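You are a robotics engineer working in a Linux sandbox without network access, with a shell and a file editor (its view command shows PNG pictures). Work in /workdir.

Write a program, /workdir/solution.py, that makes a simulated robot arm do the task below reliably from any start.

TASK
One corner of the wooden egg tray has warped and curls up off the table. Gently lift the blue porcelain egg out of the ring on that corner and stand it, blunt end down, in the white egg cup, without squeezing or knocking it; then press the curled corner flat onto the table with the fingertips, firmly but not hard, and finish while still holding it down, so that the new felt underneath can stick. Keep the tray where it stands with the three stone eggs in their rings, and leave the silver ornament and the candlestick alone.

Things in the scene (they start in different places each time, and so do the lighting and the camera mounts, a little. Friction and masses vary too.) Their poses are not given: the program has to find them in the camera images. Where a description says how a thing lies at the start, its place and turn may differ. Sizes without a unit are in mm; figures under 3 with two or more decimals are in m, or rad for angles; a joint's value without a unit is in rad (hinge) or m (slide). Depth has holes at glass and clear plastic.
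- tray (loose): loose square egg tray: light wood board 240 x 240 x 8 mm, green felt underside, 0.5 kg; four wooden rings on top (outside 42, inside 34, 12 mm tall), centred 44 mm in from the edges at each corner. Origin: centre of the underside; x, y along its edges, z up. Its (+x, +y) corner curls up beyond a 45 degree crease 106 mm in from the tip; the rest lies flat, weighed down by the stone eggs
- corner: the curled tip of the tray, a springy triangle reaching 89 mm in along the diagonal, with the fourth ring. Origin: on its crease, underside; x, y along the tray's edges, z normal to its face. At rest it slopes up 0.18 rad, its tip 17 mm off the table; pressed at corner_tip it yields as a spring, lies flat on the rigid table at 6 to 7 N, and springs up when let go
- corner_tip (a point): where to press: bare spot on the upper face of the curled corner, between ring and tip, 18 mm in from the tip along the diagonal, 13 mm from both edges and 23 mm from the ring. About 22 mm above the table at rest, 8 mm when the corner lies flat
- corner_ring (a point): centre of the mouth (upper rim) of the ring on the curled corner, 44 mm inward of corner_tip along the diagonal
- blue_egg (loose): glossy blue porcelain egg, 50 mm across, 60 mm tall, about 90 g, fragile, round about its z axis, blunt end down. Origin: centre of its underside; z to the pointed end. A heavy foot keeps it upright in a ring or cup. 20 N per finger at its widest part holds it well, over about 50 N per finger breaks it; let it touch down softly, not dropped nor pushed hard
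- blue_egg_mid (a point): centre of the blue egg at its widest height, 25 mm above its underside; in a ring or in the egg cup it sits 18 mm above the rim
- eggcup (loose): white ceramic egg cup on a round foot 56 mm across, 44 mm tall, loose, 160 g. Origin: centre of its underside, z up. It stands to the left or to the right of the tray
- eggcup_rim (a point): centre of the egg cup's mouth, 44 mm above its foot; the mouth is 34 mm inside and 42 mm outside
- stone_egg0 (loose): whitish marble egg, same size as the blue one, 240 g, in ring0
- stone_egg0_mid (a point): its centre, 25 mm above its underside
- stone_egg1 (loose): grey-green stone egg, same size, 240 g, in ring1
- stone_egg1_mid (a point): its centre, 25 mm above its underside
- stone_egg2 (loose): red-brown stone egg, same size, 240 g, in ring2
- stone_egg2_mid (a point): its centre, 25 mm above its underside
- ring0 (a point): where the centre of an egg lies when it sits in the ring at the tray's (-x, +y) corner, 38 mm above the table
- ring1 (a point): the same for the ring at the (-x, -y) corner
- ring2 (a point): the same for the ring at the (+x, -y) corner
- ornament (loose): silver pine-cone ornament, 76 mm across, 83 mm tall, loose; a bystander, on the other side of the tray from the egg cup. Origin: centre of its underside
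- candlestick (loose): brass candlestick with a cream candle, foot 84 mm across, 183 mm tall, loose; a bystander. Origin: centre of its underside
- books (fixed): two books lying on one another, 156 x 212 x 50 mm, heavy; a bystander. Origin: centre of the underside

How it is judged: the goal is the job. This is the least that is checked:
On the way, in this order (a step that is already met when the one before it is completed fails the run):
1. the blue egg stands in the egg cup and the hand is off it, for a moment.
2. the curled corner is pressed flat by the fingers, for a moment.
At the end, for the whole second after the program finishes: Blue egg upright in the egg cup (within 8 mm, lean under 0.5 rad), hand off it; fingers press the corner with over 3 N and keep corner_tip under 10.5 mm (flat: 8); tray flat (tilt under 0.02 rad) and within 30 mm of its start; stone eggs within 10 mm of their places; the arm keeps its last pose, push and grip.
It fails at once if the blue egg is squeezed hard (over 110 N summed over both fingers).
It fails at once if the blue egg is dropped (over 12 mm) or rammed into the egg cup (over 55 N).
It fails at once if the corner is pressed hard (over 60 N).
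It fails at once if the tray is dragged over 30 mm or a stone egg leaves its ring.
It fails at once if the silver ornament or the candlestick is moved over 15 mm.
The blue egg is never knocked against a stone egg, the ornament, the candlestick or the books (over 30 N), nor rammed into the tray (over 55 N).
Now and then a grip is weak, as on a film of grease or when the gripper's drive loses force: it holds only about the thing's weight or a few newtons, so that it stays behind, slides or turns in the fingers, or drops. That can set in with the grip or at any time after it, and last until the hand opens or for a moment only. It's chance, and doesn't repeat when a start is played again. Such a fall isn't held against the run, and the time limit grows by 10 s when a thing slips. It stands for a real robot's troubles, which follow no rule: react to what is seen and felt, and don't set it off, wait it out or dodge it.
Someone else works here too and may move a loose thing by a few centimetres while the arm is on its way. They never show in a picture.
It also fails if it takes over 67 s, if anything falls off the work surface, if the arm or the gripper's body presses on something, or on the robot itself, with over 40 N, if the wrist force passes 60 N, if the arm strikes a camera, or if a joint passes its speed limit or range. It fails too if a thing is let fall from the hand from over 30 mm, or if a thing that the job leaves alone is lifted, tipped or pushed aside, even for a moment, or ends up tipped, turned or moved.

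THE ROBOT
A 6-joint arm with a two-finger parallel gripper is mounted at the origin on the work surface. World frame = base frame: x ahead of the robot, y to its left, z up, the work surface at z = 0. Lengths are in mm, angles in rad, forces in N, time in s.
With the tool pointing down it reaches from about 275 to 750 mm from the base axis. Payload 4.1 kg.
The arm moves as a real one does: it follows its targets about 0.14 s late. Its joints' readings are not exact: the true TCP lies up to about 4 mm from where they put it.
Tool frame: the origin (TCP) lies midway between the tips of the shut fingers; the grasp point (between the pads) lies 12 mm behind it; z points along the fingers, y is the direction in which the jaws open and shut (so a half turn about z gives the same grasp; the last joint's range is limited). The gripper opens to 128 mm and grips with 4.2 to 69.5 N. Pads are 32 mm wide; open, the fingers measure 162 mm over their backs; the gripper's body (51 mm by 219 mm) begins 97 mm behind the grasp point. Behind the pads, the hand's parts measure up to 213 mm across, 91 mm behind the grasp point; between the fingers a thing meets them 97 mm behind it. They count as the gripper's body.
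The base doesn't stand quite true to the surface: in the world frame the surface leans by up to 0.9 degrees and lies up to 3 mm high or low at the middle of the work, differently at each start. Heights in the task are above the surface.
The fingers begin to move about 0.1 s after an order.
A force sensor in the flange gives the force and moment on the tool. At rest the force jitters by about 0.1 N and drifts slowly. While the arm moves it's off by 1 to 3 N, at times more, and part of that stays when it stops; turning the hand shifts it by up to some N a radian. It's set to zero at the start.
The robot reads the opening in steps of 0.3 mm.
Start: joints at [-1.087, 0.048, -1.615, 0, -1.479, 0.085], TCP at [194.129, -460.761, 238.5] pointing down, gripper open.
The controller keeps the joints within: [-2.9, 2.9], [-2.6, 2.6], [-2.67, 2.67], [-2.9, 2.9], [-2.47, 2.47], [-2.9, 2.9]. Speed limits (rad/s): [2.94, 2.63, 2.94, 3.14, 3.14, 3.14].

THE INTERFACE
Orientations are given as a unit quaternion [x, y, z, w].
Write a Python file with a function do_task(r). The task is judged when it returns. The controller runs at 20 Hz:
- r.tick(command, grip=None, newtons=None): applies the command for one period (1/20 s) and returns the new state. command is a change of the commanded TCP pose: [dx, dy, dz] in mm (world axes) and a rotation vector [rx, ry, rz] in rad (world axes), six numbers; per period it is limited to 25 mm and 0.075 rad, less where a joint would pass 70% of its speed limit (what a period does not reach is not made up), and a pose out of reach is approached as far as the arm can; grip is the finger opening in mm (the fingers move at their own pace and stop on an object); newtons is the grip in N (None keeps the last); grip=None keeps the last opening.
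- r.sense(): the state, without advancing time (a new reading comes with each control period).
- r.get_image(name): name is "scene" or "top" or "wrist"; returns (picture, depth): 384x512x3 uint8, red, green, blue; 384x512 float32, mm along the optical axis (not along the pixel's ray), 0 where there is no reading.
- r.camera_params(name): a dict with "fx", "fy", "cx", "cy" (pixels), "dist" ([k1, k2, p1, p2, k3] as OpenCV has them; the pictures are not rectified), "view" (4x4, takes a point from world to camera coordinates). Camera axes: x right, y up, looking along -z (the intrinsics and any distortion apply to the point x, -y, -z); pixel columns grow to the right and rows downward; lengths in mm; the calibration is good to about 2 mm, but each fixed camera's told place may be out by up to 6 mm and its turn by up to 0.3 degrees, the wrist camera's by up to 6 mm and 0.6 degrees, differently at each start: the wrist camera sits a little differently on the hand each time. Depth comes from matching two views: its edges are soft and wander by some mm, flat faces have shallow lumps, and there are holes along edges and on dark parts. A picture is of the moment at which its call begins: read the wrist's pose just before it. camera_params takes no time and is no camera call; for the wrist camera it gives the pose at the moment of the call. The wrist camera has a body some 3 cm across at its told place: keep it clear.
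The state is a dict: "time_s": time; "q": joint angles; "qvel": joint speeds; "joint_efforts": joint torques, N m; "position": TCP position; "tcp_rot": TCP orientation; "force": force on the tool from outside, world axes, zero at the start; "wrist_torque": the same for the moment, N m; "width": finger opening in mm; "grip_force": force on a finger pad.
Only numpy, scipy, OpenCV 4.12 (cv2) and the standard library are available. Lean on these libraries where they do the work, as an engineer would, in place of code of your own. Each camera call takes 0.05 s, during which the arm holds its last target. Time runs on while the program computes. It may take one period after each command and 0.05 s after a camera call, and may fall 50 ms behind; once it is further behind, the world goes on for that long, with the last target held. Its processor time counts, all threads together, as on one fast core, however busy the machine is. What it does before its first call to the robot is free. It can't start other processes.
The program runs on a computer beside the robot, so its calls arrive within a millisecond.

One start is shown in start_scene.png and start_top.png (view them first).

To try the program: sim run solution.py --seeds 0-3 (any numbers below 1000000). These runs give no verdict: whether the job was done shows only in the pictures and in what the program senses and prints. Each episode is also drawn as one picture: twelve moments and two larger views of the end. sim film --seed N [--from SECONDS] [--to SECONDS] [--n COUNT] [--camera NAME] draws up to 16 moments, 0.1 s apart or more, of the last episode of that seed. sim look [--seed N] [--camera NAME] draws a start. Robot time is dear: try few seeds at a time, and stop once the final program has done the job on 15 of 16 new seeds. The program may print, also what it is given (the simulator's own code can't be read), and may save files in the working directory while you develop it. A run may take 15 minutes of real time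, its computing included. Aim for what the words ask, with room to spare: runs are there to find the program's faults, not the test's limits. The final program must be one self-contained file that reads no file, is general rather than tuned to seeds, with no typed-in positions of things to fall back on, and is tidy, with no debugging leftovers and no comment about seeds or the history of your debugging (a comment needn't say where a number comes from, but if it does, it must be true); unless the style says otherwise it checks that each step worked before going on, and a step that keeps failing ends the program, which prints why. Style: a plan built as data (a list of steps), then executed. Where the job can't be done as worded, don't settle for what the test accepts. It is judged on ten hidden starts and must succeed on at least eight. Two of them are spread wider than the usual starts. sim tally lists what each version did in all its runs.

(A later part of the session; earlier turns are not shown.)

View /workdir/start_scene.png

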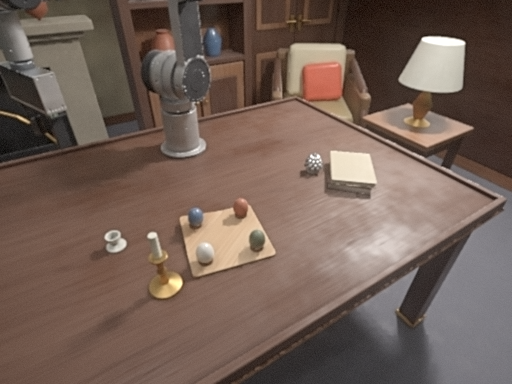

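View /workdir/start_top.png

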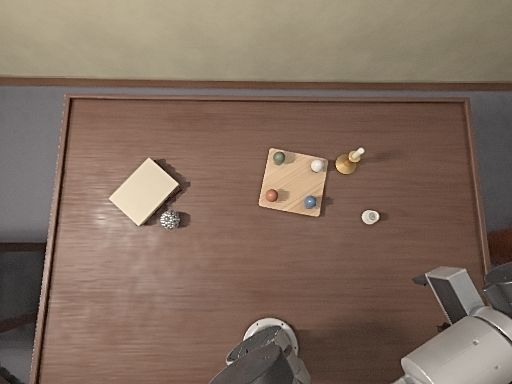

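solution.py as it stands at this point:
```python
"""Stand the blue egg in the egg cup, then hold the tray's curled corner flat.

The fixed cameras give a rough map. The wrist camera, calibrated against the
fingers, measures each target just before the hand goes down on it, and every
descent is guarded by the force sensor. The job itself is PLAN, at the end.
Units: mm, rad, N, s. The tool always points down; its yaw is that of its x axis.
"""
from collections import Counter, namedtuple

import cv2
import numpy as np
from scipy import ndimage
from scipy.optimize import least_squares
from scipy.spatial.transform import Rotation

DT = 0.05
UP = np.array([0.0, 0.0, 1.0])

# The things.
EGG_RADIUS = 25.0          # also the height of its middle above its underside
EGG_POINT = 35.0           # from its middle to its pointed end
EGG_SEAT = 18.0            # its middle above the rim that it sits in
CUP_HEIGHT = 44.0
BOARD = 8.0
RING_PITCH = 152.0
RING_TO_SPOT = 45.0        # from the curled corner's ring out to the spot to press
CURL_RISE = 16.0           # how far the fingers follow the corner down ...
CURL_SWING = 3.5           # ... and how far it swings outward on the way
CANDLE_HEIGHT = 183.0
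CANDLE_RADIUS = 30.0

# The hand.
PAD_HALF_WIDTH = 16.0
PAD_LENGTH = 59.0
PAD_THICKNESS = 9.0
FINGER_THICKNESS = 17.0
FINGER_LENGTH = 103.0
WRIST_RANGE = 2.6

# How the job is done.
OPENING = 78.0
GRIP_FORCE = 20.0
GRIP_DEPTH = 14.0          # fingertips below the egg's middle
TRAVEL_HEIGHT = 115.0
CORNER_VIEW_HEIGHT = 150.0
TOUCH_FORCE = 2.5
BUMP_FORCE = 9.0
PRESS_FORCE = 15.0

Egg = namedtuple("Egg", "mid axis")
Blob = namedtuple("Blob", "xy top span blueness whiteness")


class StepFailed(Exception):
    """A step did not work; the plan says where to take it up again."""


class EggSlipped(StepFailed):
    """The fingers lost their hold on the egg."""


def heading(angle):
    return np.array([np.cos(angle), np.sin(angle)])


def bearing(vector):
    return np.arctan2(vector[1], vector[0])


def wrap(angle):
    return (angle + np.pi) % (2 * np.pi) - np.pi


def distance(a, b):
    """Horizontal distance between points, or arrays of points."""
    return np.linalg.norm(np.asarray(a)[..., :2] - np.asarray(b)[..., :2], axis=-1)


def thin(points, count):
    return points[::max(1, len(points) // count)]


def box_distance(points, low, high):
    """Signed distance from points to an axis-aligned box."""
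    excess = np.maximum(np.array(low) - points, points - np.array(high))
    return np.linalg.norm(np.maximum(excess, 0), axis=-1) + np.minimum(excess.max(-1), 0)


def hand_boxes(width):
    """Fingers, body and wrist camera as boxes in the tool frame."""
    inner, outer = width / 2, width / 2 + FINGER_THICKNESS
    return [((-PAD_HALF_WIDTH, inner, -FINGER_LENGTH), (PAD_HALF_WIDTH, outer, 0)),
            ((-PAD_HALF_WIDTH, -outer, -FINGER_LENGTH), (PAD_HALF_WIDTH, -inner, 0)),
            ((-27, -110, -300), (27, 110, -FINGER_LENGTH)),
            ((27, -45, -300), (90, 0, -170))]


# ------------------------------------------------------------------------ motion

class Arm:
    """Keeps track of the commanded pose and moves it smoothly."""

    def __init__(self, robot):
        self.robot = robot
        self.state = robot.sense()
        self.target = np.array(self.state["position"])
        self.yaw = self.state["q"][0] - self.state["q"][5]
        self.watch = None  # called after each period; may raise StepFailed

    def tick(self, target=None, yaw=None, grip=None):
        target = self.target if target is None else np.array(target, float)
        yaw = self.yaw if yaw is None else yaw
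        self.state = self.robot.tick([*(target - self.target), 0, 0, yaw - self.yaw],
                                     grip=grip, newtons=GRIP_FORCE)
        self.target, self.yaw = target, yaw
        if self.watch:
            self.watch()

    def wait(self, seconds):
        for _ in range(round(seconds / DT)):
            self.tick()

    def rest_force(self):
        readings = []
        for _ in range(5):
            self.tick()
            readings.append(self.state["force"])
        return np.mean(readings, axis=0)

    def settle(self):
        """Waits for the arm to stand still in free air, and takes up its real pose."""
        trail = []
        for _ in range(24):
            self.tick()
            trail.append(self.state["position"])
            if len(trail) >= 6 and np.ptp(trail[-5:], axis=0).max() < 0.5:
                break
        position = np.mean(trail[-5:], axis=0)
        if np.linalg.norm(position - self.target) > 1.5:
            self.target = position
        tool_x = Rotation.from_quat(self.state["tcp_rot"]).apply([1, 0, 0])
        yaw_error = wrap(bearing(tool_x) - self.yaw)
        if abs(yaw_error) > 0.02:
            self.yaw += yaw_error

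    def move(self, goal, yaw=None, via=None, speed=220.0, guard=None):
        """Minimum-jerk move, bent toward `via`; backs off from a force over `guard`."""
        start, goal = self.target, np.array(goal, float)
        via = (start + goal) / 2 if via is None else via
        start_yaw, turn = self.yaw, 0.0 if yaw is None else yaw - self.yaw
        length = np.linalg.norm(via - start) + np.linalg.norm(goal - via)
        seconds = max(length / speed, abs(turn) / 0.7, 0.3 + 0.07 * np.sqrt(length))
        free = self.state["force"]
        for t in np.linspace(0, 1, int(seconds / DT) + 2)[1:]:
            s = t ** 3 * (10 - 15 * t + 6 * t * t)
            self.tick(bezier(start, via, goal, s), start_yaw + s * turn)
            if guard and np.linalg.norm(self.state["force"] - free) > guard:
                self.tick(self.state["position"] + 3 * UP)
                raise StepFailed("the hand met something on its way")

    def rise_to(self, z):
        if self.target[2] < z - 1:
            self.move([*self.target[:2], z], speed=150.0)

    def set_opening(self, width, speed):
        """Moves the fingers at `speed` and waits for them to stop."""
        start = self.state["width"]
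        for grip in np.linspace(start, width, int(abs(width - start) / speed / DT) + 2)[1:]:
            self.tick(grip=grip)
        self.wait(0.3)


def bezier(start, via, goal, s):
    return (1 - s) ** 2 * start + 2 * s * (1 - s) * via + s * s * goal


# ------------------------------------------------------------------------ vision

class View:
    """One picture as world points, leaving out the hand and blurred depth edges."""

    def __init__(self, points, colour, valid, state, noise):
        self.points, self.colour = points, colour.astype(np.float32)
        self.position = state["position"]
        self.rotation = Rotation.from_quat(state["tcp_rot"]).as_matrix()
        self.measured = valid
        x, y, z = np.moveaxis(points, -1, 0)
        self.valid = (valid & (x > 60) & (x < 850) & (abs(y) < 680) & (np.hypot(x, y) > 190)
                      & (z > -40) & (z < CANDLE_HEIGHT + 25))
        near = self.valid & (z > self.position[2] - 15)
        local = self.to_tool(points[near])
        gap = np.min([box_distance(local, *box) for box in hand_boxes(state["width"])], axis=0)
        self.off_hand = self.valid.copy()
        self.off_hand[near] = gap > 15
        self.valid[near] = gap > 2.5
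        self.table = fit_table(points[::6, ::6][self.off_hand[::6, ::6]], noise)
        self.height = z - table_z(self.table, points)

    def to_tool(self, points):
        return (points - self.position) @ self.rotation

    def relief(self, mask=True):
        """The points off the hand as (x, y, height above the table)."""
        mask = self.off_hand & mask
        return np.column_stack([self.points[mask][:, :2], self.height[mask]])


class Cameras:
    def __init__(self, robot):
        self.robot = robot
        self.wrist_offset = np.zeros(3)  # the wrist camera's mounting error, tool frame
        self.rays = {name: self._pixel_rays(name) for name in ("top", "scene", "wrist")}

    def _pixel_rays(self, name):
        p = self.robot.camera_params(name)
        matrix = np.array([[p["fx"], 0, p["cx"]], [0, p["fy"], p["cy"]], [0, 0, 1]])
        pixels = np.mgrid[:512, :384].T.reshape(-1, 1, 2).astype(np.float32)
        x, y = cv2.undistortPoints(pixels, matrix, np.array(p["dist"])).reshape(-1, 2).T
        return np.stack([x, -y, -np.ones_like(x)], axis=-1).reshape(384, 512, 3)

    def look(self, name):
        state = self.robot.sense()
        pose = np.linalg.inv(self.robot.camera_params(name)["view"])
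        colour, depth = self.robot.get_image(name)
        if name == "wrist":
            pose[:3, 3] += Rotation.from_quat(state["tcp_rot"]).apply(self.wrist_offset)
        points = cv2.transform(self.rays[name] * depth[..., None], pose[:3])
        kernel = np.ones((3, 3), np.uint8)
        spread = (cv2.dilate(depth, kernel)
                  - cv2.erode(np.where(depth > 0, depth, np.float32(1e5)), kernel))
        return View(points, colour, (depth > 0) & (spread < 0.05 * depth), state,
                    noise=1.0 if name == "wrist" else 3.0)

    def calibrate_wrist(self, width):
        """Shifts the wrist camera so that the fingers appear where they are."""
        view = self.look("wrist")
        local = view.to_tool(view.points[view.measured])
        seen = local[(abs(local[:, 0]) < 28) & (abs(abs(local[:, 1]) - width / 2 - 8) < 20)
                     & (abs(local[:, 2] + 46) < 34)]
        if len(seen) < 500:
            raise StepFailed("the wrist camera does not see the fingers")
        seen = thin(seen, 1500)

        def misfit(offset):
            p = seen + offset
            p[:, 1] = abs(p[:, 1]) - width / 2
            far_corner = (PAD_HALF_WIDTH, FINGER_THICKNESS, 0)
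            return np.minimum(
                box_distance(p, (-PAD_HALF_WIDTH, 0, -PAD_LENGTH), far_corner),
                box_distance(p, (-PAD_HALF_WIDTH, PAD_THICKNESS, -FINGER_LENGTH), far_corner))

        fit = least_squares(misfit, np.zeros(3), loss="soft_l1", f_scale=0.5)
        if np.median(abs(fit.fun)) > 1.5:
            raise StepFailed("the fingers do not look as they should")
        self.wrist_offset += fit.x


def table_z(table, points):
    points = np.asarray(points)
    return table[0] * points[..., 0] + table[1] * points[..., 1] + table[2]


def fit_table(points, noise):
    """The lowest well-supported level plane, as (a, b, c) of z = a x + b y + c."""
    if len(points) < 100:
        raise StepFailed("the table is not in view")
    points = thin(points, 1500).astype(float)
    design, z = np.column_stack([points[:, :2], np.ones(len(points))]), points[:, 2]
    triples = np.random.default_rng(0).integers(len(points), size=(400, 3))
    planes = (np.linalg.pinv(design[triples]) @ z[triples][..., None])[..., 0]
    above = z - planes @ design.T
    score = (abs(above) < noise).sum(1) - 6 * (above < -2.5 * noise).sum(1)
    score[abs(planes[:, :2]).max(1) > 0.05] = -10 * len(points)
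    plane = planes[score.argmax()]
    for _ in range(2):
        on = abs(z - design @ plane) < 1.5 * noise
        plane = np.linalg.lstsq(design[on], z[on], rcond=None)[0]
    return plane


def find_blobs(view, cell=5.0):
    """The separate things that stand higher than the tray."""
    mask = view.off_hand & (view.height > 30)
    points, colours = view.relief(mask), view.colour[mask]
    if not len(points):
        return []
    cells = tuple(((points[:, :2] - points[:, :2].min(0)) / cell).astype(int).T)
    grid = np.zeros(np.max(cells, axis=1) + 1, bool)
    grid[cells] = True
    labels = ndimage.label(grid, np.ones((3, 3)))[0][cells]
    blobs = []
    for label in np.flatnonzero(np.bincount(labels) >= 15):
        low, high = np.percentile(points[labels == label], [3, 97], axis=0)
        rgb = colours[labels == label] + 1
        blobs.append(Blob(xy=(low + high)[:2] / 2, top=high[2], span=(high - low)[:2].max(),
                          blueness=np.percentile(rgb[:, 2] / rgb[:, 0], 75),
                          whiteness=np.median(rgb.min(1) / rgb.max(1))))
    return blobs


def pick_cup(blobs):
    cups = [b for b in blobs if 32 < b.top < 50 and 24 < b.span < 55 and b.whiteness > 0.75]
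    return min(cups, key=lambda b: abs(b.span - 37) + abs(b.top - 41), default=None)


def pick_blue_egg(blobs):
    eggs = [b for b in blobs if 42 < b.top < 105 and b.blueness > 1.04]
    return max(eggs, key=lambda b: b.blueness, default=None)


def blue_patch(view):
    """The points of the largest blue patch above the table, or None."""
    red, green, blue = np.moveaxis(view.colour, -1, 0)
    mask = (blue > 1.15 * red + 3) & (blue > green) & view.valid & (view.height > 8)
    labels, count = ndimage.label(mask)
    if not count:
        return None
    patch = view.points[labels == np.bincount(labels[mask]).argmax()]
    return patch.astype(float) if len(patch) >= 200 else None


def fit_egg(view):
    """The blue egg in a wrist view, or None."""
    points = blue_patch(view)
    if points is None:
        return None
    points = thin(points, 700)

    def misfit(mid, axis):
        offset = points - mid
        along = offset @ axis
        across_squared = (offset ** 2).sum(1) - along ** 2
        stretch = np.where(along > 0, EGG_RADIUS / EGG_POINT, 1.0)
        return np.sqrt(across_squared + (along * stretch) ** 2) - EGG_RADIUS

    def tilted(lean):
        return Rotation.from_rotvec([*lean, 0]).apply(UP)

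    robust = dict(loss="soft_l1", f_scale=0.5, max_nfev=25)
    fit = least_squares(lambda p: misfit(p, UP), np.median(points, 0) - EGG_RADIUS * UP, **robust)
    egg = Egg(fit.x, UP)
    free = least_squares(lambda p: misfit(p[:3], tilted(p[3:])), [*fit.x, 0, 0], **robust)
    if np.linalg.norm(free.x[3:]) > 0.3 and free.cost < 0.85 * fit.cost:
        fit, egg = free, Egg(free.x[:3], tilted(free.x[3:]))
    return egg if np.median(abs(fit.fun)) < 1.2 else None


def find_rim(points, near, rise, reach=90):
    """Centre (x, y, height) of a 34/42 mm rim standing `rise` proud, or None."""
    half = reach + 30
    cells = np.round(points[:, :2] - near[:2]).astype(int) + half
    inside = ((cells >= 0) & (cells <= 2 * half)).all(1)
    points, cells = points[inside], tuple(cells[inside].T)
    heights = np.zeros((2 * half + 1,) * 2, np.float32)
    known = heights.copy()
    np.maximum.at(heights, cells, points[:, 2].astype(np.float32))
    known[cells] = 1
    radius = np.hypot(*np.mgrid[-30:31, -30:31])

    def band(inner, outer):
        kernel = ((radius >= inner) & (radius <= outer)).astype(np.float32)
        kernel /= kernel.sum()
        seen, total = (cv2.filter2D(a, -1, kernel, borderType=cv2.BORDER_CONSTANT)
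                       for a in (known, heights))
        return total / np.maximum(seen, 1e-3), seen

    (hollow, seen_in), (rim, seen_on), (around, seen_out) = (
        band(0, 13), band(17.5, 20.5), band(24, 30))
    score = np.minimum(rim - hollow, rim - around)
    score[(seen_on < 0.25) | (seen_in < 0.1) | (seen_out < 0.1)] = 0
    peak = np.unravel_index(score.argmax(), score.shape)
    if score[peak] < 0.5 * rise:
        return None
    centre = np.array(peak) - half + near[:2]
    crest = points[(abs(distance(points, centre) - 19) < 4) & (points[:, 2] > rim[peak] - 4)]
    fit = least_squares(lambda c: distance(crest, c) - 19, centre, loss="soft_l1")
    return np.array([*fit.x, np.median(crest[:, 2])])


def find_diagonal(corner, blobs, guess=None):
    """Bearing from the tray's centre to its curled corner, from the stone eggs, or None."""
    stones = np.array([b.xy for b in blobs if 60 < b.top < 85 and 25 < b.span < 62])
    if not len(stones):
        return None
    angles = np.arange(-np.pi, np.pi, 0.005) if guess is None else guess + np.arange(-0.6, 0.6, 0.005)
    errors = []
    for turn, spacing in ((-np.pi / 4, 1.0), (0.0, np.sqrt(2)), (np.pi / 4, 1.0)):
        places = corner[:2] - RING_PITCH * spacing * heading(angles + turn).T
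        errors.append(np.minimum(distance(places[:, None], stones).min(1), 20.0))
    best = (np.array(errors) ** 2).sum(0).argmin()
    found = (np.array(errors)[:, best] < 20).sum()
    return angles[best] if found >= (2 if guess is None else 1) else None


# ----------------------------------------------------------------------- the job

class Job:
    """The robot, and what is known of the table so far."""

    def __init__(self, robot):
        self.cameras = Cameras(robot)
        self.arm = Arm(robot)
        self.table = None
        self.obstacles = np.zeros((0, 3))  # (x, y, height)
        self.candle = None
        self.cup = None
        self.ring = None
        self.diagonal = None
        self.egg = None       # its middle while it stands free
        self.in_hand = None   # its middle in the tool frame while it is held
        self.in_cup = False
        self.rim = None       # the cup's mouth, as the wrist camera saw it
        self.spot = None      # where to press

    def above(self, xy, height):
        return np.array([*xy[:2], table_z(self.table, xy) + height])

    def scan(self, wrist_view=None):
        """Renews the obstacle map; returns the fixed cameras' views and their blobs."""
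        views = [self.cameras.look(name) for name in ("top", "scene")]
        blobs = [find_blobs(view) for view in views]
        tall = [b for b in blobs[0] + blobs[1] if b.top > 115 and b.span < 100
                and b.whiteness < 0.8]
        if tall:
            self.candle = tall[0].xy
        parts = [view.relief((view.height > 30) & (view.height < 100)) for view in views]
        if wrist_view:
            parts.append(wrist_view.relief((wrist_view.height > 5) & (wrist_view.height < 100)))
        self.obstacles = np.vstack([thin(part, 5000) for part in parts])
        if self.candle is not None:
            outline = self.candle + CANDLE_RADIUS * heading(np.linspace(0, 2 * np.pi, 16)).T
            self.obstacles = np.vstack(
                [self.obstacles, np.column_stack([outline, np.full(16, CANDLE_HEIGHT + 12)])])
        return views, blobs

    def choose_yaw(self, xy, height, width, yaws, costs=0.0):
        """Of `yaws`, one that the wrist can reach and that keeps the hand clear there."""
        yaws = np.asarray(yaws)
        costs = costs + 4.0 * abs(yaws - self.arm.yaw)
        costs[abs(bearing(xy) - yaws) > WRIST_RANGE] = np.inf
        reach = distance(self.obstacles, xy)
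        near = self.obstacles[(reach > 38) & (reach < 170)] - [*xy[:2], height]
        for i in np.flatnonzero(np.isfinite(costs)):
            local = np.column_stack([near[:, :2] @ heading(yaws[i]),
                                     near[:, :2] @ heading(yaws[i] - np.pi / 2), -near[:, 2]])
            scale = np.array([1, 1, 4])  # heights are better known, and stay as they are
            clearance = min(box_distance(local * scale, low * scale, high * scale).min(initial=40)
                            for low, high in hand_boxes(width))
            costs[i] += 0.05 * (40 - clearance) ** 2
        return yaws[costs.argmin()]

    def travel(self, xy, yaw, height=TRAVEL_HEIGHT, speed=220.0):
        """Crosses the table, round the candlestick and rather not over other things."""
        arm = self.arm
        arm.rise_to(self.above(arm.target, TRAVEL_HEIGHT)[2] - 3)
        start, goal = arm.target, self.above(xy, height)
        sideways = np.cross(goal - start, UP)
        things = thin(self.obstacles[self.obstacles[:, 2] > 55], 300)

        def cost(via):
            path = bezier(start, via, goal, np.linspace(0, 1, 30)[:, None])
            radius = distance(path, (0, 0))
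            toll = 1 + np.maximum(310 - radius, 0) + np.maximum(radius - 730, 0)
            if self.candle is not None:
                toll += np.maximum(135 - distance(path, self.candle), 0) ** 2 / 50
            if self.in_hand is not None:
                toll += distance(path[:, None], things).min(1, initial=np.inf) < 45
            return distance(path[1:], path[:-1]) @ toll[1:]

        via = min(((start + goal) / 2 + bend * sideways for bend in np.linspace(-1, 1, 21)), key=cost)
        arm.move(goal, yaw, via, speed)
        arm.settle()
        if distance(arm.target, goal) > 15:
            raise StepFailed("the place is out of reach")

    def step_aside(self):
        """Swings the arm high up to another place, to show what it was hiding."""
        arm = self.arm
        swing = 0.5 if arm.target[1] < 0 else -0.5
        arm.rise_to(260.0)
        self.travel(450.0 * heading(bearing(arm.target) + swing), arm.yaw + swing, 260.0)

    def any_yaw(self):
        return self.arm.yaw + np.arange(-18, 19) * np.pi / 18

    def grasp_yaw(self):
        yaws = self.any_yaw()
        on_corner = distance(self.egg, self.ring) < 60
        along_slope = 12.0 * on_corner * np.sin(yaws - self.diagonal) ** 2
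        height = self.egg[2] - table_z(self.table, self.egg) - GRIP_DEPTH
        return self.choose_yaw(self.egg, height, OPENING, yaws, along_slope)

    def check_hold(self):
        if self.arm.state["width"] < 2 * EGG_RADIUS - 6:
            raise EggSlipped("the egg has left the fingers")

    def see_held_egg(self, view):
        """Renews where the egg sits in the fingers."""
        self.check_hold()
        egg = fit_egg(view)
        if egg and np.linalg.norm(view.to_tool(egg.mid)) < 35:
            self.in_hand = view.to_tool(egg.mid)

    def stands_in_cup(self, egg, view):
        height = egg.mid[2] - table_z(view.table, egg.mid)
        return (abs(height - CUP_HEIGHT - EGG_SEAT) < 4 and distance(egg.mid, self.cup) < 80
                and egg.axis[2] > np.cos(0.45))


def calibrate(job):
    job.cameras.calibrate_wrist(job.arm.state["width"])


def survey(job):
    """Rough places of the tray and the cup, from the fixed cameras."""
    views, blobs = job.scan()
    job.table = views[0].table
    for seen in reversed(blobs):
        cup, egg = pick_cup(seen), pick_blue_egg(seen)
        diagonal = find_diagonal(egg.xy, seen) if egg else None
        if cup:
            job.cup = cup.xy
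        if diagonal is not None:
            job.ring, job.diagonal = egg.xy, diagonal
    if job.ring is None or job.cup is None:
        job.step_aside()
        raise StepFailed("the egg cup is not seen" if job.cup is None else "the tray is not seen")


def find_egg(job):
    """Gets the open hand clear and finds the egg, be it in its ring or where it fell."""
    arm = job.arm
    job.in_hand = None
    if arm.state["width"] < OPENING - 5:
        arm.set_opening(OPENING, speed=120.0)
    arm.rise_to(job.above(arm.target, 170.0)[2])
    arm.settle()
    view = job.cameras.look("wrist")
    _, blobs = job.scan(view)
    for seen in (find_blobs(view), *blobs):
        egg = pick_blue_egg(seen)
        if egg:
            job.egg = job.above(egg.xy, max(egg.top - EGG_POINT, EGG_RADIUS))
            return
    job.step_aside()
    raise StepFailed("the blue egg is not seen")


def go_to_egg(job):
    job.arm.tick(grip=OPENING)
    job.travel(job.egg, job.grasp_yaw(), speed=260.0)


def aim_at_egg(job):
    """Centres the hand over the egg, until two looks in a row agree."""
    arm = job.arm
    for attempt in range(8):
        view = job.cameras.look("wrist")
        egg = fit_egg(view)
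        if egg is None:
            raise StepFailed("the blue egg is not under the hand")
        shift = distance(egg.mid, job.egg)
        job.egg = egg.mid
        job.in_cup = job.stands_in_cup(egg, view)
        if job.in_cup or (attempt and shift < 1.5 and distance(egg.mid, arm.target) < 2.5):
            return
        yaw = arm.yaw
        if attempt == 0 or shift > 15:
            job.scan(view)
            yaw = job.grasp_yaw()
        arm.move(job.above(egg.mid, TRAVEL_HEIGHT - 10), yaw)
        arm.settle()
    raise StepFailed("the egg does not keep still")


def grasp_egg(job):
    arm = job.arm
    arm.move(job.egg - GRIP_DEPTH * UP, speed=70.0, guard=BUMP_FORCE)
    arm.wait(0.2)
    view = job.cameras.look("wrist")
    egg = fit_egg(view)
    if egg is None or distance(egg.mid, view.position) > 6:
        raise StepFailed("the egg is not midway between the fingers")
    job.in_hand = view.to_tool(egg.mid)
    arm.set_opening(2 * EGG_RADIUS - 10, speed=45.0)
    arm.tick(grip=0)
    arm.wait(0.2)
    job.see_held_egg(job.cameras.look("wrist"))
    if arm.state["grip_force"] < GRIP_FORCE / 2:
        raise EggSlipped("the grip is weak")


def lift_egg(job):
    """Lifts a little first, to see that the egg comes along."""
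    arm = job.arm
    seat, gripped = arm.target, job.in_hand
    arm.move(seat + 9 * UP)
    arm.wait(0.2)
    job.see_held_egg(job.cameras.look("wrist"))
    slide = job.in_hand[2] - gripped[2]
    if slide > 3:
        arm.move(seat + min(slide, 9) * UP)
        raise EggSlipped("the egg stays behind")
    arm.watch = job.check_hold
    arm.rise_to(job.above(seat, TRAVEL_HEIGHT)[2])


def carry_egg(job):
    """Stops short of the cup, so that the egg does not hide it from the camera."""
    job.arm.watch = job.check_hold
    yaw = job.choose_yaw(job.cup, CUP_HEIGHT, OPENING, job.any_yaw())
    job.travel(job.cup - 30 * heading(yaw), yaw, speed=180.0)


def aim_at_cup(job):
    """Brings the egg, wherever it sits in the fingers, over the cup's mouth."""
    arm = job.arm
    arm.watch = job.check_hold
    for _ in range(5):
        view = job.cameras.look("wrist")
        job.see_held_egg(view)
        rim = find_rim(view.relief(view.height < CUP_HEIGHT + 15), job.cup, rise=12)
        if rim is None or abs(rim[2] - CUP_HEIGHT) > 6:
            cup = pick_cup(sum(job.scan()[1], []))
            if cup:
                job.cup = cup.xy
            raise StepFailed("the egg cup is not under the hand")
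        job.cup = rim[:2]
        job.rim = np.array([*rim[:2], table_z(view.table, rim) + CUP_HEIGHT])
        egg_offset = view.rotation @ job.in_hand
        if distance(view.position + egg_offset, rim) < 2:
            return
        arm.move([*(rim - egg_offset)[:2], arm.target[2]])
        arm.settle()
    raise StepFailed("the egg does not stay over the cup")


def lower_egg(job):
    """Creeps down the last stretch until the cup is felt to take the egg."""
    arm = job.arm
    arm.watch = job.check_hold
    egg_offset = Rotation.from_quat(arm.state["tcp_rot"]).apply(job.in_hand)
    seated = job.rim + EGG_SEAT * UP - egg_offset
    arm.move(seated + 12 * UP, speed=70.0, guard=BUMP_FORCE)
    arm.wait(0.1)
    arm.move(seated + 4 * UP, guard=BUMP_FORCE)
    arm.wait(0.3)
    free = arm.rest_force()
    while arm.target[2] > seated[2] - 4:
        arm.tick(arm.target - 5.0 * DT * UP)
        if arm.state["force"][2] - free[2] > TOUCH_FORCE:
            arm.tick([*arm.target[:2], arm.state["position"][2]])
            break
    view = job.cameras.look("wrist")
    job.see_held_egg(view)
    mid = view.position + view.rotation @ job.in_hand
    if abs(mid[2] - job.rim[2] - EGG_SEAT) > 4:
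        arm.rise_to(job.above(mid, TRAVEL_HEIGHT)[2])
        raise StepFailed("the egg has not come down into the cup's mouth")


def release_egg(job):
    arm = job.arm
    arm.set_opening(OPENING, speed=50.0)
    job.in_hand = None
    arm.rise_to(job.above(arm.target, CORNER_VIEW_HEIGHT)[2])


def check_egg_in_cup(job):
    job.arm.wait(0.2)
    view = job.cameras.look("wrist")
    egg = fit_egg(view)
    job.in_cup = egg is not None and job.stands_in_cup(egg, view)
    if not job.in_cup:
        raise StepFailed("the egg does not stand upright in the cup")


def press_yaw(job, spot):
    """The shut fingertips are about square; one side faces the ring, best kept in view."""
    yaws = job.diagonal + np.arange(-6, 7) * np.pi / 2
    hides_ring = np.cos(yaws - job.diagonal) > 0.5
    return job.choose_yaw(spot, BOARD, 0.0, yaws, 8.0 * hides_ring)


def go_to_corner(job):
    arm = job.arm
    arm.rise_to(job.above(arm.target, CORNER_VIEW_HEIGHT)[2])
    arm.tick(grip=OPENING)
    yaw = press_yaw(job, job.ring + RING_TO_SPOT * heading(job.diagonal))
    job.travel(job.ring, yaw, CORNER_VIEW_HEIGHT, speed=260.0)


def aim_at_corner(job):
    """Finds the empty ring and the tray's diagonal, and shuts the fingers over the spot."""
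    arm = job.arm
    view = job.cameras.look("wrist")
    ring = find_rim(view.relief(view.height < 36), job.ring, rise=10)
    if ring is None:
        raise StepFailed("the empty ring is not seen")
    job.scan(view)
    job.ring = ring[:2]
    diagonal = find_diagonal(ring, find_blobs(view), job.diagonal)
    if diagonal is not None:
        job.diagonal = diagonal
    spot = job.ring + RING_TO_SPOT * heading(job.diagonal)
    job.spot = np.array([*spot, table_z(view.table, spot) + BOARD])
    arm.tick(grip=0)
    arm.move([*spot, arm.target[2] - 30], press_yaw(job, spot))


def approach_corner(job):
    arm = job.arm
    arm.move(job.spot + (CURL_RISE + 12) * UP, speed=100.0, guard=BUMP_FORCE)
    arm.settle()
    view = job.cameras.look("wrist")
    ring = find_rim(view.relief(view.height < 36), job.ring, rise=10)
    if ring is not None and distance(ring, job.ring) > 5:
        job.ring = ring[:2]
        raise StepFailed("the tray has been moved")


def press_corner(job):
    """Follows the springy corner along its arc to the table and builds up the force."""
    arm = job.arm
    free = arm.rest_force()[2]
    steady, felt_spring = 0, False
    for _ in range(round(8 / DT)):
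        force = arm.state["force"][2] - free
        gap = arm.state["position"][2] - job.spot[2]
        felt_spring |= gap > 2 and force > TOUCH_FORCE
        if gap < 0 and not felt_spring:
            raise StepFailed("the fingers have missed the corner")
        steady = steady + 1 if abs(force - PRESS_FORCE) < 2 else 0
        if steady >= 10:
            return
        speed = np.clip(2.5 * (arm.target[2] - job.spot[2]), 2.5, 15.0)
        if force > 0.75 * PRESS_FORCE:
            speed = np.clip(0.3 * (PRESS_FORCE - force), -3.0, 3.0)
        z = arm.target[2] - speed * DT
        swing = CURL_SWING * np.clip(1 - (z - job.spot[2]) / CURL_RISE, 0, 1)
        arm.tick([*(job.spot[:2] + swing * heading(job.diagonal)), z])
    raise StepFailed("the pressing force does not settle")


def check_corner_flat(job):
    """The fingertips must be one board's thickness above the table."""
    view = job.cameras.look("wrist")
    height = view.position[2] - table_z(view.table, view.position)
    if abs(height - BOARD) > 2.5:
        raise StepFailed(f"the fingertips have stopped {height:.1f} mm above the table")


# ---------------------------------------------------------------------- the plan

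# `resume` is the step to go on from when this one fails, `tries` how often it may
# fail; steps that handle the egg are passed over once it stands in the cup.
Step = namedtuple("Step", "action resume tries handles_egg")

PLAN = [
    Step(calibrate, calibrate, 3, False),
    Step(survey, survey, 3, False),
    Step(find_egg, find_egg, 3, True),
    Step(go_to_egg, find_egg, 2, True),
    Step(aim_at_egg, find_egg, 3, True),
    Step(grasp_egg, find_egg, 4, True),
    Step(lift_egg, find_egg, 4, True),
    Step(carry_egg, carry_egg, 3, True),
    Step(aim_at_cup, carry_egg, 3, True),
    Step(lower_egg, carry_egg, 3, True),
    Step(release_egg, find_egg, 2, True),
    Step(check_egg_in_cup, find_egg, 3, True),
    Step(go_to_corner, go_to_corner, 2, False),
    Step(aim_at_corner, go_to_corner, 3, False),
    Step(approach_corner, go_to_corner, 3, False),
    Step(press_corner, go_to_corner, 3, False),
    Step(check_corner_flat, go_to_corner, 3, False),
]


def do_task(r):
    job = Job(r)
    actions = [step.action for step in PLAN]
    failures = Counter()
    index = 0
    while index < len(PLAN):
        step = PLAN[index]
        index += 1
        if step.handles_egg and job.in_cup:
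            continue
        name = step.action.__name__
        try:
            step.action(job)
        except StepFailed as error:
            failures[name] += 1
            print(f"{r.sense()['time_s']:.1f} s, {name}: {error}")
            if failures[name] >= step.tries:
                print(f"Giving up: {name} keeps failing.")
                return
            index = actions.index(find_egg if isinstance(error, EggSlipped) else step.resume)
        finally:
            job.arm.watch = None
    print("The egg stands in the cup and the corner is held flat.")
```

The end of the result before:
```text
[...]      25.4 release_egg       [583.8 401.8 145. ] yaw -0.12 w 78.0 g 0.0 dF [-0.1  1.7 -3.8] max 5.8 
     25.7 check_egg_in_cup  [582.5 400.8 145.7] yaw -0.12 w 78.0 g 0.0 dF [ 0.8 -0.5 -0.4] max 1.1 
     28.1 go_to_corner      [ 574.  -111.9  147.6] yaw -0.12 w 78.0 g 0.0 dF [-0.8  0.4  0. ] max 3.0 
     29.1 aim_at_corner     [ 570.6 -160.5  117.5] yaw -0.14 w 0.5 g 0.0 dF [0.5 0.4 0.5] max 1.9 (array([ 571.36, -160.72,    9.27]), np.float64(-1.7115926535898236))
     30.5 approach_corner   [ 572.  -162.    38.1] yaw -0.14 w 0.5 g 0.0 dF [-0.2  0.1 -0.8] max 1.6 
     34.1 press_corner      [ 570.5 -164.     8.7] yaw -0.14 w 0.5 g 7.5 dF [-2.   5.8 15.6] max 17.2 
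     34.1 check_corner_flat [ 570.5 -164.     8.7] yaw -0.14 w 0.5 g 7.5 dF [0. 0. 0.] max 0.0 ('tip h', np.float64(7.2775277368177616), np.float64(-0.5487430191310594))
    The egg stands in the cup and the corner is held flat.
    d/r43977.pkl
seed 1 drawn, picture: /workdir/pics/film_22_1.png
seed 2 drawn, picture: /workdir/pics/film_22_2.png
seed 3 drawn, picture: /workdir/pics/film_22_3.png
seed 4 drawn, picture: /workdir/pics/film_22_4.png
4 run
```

```bash
cd /workdir; python3 - <<'E'
s=open('solution.py').read()
def rep(a,b):
    global s
    assert s.count(a)==1,a
    s=s.replace(a,b)
def between(a,b,new):
    global s
    i=s.index(a);j=s.index(b,i);s=s[:i]+new+s[j:]
rep('CURL_SWING = 3.5 ','CURL_SWING = 2.5 ')
between('def press_corner','def check_corner_flat','''def press_corner(job):
    """Follows the springy corner along its arc to the table and builds up the force."""
    arm = job.arm
    free = arm.rest_force()
    give = np.zeros(2)  # yielding sideways keeps the tray from being dragged
    steady, felt_spring = 0, False
    for _ in range(round(8 / DT)):
        force = arm.state["force"] - free
        push, gap = force[2], arm.state["position"][2] - job.spot[2]
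        felt_spring |= gap > 2 and push > TOUCH_FORCE
        if gap < 0 and not felt_spring:
            raise StepFailed("the fingers have missed the corner")
        steady = steady + 1 if abs(push - PRESS_FORCE) < 2 else 0
        if steady >= 10:
            return
        if push < 0.75 * PRESS_FORCE:
            speed = np.clip(2.5 * (arm.target[2] - job.spot[2]), 2.5, 15.0)
        else:
            speed = np.clip(0.3 * (PRESS_FORCE - push), -3.0, 3.0)
        if push > TOUCH_FORCE:
            give = np.clip(give + 0.4 * DT * force[:2], -3.0, 3.0)
        z = arm.target[2] - speed * DT
        swing = CURL_SWING * np.clip(1 - (z - job.spot[2]) / CURL_RISE, 0, 1)
        arm.tick([*(job.spot[:2] + swing * heading(job.diagonal) + give), z])
    raise StepFailed("the pressing force does not settle")


''')
rep('while arm.target[2] > seated[2] - 4:','while arm.target[2] > seated[2] - 7:')
rep('''    view = job.cameras.look("wrist")
    job.see_held_egg(view)
    mid =''','''    arm.wait(0.1)
    view = job.cameras.look("wrist")
    job.see_held_egg(view)
    mid =''')
rep('''    if abs(mid[2] - job.rim[2] - EGG_SEAT) > 4:
        arm.rise_to(job.above(mid, TRAVEL_HEIGHT)[2])
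''','''    if abs(mid[2] - job.rim[2] - EGG_SEAT) > 3:
''')
open('solution.py','w').write(s)
E
cat > inj.py <<'E'
_n={'k':0}
def _inject(s,g):
    if s.step==STEP and _n['k']<AT+8:
        _n['k']+=1
        if _n['k']==AT: return 56
    if _n['k']>=AT and _n['k']<AT+20 and s.step==STEP and _n['k']==AT+5: return 0
    return g
E
(cat solution.py hooks.py inj.py; echo "STEP='carry_egg';AT=28") > dev.py; sim run dev.py --seeds 5
```

```text
seed 5: stopped at 55.07 s: the program stopped with an error, or used up its computing time (55.07 s, 0.12 s of it while the program computed)
  peaks (forces smoothed over 0.04 s; joint_speed as a share of its limit): {'wrist_N': 18.42, 'joint_speed': 0.49}
  printed:
    Traceback (most recent call last):
      File "/workdir/dev.py", line 853, in do_task
        fn='d/r%d.pkl'%(abs(r.camera_params('top')['view'][0][3])*1000);pickle.dump((rec.ims,rec.log),open(fn,'wb'));print(fn)
                                                                        ~~~~~~~~~~~^^^^^^^^^^^^^^^^^^^^^^^^^^^^^^^^^
    OSError: [Errno 27] File too large
      0.1 calibrate         [ 193.9 -460.3  238. ] yaw -1.17 w 128.5 g 0.0 dF [0. 0. 0.] max 0.0 [-4.12 -2.11 -3.8 ]
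      0.2 survey            [ 193.9 -460.3  238. ] yaw -1.17 w 128.5 g 0.0 dF [0. 0. 0.] max 0.0 (None, array([516.93, 304.02]), array([ 723.44, -318.48]), np.float64(-1.9015926535898195))
      0.7 find_egg          [ 193.9 -460.3  238. ] yaw -1.17 w 128.5 g 0.0 dF [-0.1  0.3  0.3] max 0.8 
      3.2 go_to_egg         [ 567.2 -149.8  112.2] yaw -1.70 w 78.0 g 0.0 dF [ 1.4 -0.9 -0.1] max 3.3 
          egg (array([ 570.23, -150.92,   37.55]), array([ 0.69, -3.05, 74.61]), array([0., 0., 1.]), np.float64(43.4))
          egg (array([ 569.83, -150.92,   37.73]), array([ 0.85,  0.35, 62.15]), array([0., 0., 1.]), np.float64(43.5))
      4.3 aim_at_egg        [ 570.4 -150.2  100. ] yaw -1.87 w 78.0 g 0.0 dF [ 0.9 -0.1  0.6] max 1.4 
          egg (array([ 570.01, -151.33,   37.89]), array([  0.71,  -0.05, -14.7 ]), array([0., 0., 1.]), np.float64(43.4))
          egg (array([ 570.3 , -151.44,   37.81]), array([  0.65,  -0.58, -14.83]), array([0., 0., 1.]), np.float64(43.3))
      7.1 grasp_egg         [ 569.9 -150.6   23. ] yaw -1.87 w 49.7 g 3.8 dF [-0.2  0.2 -0.4] max 1.9 
    7.1 s, grasp_egg: the grip is weak
      9.3 find_egg          [ 569.3 -150.5  164.2] yaw -1.87 w 78.0 g 0.0 dF [-0.1  0.6 -0. ] max 2.5 
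     10.6 go_to_egg         [ 570.8 -154.4  111.9] yaw -1.87 w 78.0 g 0.0 dF [ 0.3 -0.3 -0. ] max 1.9 
          egg (array([ 569.99, -151.01,   37.53]), array([-3.  ,  1.83, 74.41]), array([0., 0., 1.]), np.float64(43.2))
          egg (array([ 569.97, -150.8 ,   37.64]), array([-0.47,  0.38, 64.21]), array([0., 0., 1.]), np.float64(43.3))
     11.6 aim_at_egg        [ 570.3 -151.2  101.9] yaw -1.70 w 78.0 g 0.0 dF [-0.6  0.2 -0.1] max 1.0 
          egg (array([ 569.86, -151.15,   37.83]), array([  0.4 ,   0.73, -13.12]), array([0., 0., 1.]), np.float64(43.3))
          egg (array([ 570.62, -151.33,   37.92]), array([  0.49,  -0.31, -13.43]), array([0., 0., 1.]), np.float64(43.4))
     14.5 grasp_egg         [ 570.4 -150.8   24.5] yaw -1.70 w 49.1 g 20.0 dF [-0.5 -0.4  1.1] max 1.8 
          egg (array([ 571.18, -151.39,   47.58]), array([  0.46,  -0.33, -13.51]), array([0., 0., 1.]), np.float64(53.1))
     16.2 lift_egg          [ 571.6 -151.   110.5] yaw -1.70 w 49.1 g 20.0 dF [ 0.8 -0.3 -1.5] max 4.0 
     18.0 carry_egg         [558.1 179.3 116.9] yaw -1.70 w 42.9 g 0.0 dF [-0.3  0.5  1. ] max 2.7 
    18.0 s, carry_egg: the egg has left the fingers
     19.9 find_egg          [551.  216.2 171.4] yaw -1.70 w 78.0 g 0.0 dF [ 0.4 -0.3 -0.3] max 3.0 
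     21.4 go_to_egg         [568.1 105.2 114.8] yaw -1.00 w 78.0 g 0.0 dF [-1.8 -0.1  0.4] max 3.8 
          egg (array([570.36, 112.06,  22.72]), array([-4.52, -5.72, 92.09]), array([0., 0., 1.]), np.float64(25.0))
          egg (array([568.75, 117.44,  22.86]), array([-5.62, -1.14, 82.47]), array([0., 0., 1.]), np.float64(25.0))
          egg (array([568.64, 117.18,  22.85]), array([-0.03,  0.66, 82.56]), array([0., 0., 1.]), np.float64(25.1))
     23.5 aim_at_egg        [569.2 117.5 105.4] yaw -1.00 w 78.0 g 0.0 dF [-0.6 -0.4 -0.9] max 1.7 
          egg (array([568.84, 116.9 ,  23.08]), array([  0.04,   0.69, -12.96]), array([0., 0., 1.]), np.float64(25.1))
          egg (array([570.02, 117.48,  23.03]), array([  0.3 ,  -1.  , -13.47]), array([0., 0., 1.]), np.float64(25.0))
     26.6 grasp_egg         [569.  117.2   9.6] yaw -1.00 w 49.7 g 2.8 dF [-0.5  0.1  0.7] max 1.9 
    26.6 s, grasp_egg: the grip is weak
     28.8 find_egg          [568.4 117.  169.3] yaw -1.00 w 78.0 g 0.0 dF [ 0.6  0.2 -0.3] max 2.4 
     30.1 go_to_egg         [573.2 115.2 115.6] yaw -1.00 w 78.0 g 0.0 dF [-0.8 -0.1  0.4] max 1.8 
          egg (array([569.46, 117.07,  22.74]), array([-3.6 ,  2.17, 92.9 ]), array([0., 0., 1.]), np.float64(25.0))
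          egg (array([569.43, 116.47,  22.74]), array([ 0.3 ,  0.59, 82.78]), array([0., 0., 1.]), np.float64(25.0))
     31.4 aim_at_egg        [569.9 116.9 105.4] yaw -1.52 w 78.0 g 0.0 dF [2.  0.4 0.1] max 2.5 
          egg (array([569.58, 116.2 ,  23.04]), array([  0.37,   0.63, -13.03]), array([0., 0., 1.]), np.float64(25.1))
          egg (array([570.89, 116.11,  22.95]), array([  0.37,  -1.05, -13.49]), array([0., 0., 1.]), np.float64(25.0))
     34.5 grasp_egg         [569.8 116.4   9.4] yaw -1.52 w 49.1 g 20.0 dF [ 0.9 -0.2 -0.7] max 1.6 
          egg (array([571.49, 116.24,  32.75]), array([  0.4 ,  -1.09, -13.55]), array([0., 0., 1.]), np.float64(34.8))
     36.3 lift_egg          [571.3 116.9 114.4] yaw -1.52 w 49.1 g 20.0 dF [-0.6  0.9 -0. ] max 3.2 
     39.6 carry_egg         [492.2 287.6 117.6] yaw 0.57 w 49.1 g 20.0 dF [-2.9 -5.1 -0.5] max 7.2 
          egg (array([491.82, 288.6 , 131.25]), array([  0.28,  -1.05, -13.63]), array([0., 0., 1.]), np.float64(131.2))
          rim [515.29 301.57  43.44]
          egg (array([515.66, 301.5 , 131.91]), array([  0.25,  -1.04, -13.6 ]), array([0., 0., 1.]), np.float64(131.9))
          rim [514.18 300.72  43.33]
     40.9 aim_at_cup        [516.  300.5 118.3] yaw 0.57 w 49.1 g 20.0 dF [ 0.1  0.1 -0.1] max 1.5 
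          egg (array([514.79, 300.88,  61.96]), array([  0.3 ,  -1.05, -13.62]), array([0., 0., 1.]), np.float64(61.7))
     44.2 lower_egg         [515.1 299.8  48.4] yaw 0.57 w 49.1 g 20.0 dF [-1.2  0.1  5.5] max 5.6 
     46.1 release_egg       [516.  300.5 151.8] yaw 0.57 w 78.0 g 0.0 dF [ 0.6  0.7 -4.6] max 6.7 
          egg (array([514.3 , 301.59,  62.15]), array([ 0.83, -1.88, 90.1 ]), array([0., 0., 1.]), np.float64(62.2))
     46.4 check_egg_in_cup  [514.6 299.5 152.2] yaw 0.57 w 78.0 g 0.0 dF [ 0.4 -0.6 -0. ] max 1.3 
     48.5 go_to_corner      [ 567.6 -150.3  146.6] yaw 1.24 w 78.0 g 0.0 dF [ 0.9 -1.5 -0. ] max 3.8 
          rim [ 568.27 -151.73   24.3 ]
     49.6 aim_at_corner     [ 553.5 -193.   117.1] yaw 1.23 w 0.5 g 0.0 dF [ 0.2 -0.1 -0.3] max 2.5 (array([ 553.44, -194.22,    1.31]), np.float64(-1.906592653589819))
          rim [ 568.63 -152.43   24.15]
     51.0 approach_corner   [ 554.4 -194.4   30.8] yaw 1.23 w 0.5 g 0.0 dF [ 0.3  0.2 -0.8] max 2.0 
     54.9 press_corner      [ 552.4 -196.2    1.7] yaw 1.23 w 0.5 g 6.4 dF [ 0.3  1.  15. ] max 20.5 
     55.0 check_corner_flat [ 552.3 -196.1    1.7] yaw 1.23 w 0.5 g 6.4 dF [0. 0. 0.] max 0.0 ('tip h', np.float64(7.768338468400572), np.float64(0.4059230724985734))
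    The egg stands in the cup and the corner is held flat.
seed 5 drawn, picture: /workdir/pics/film_23_5.png
1 run
```

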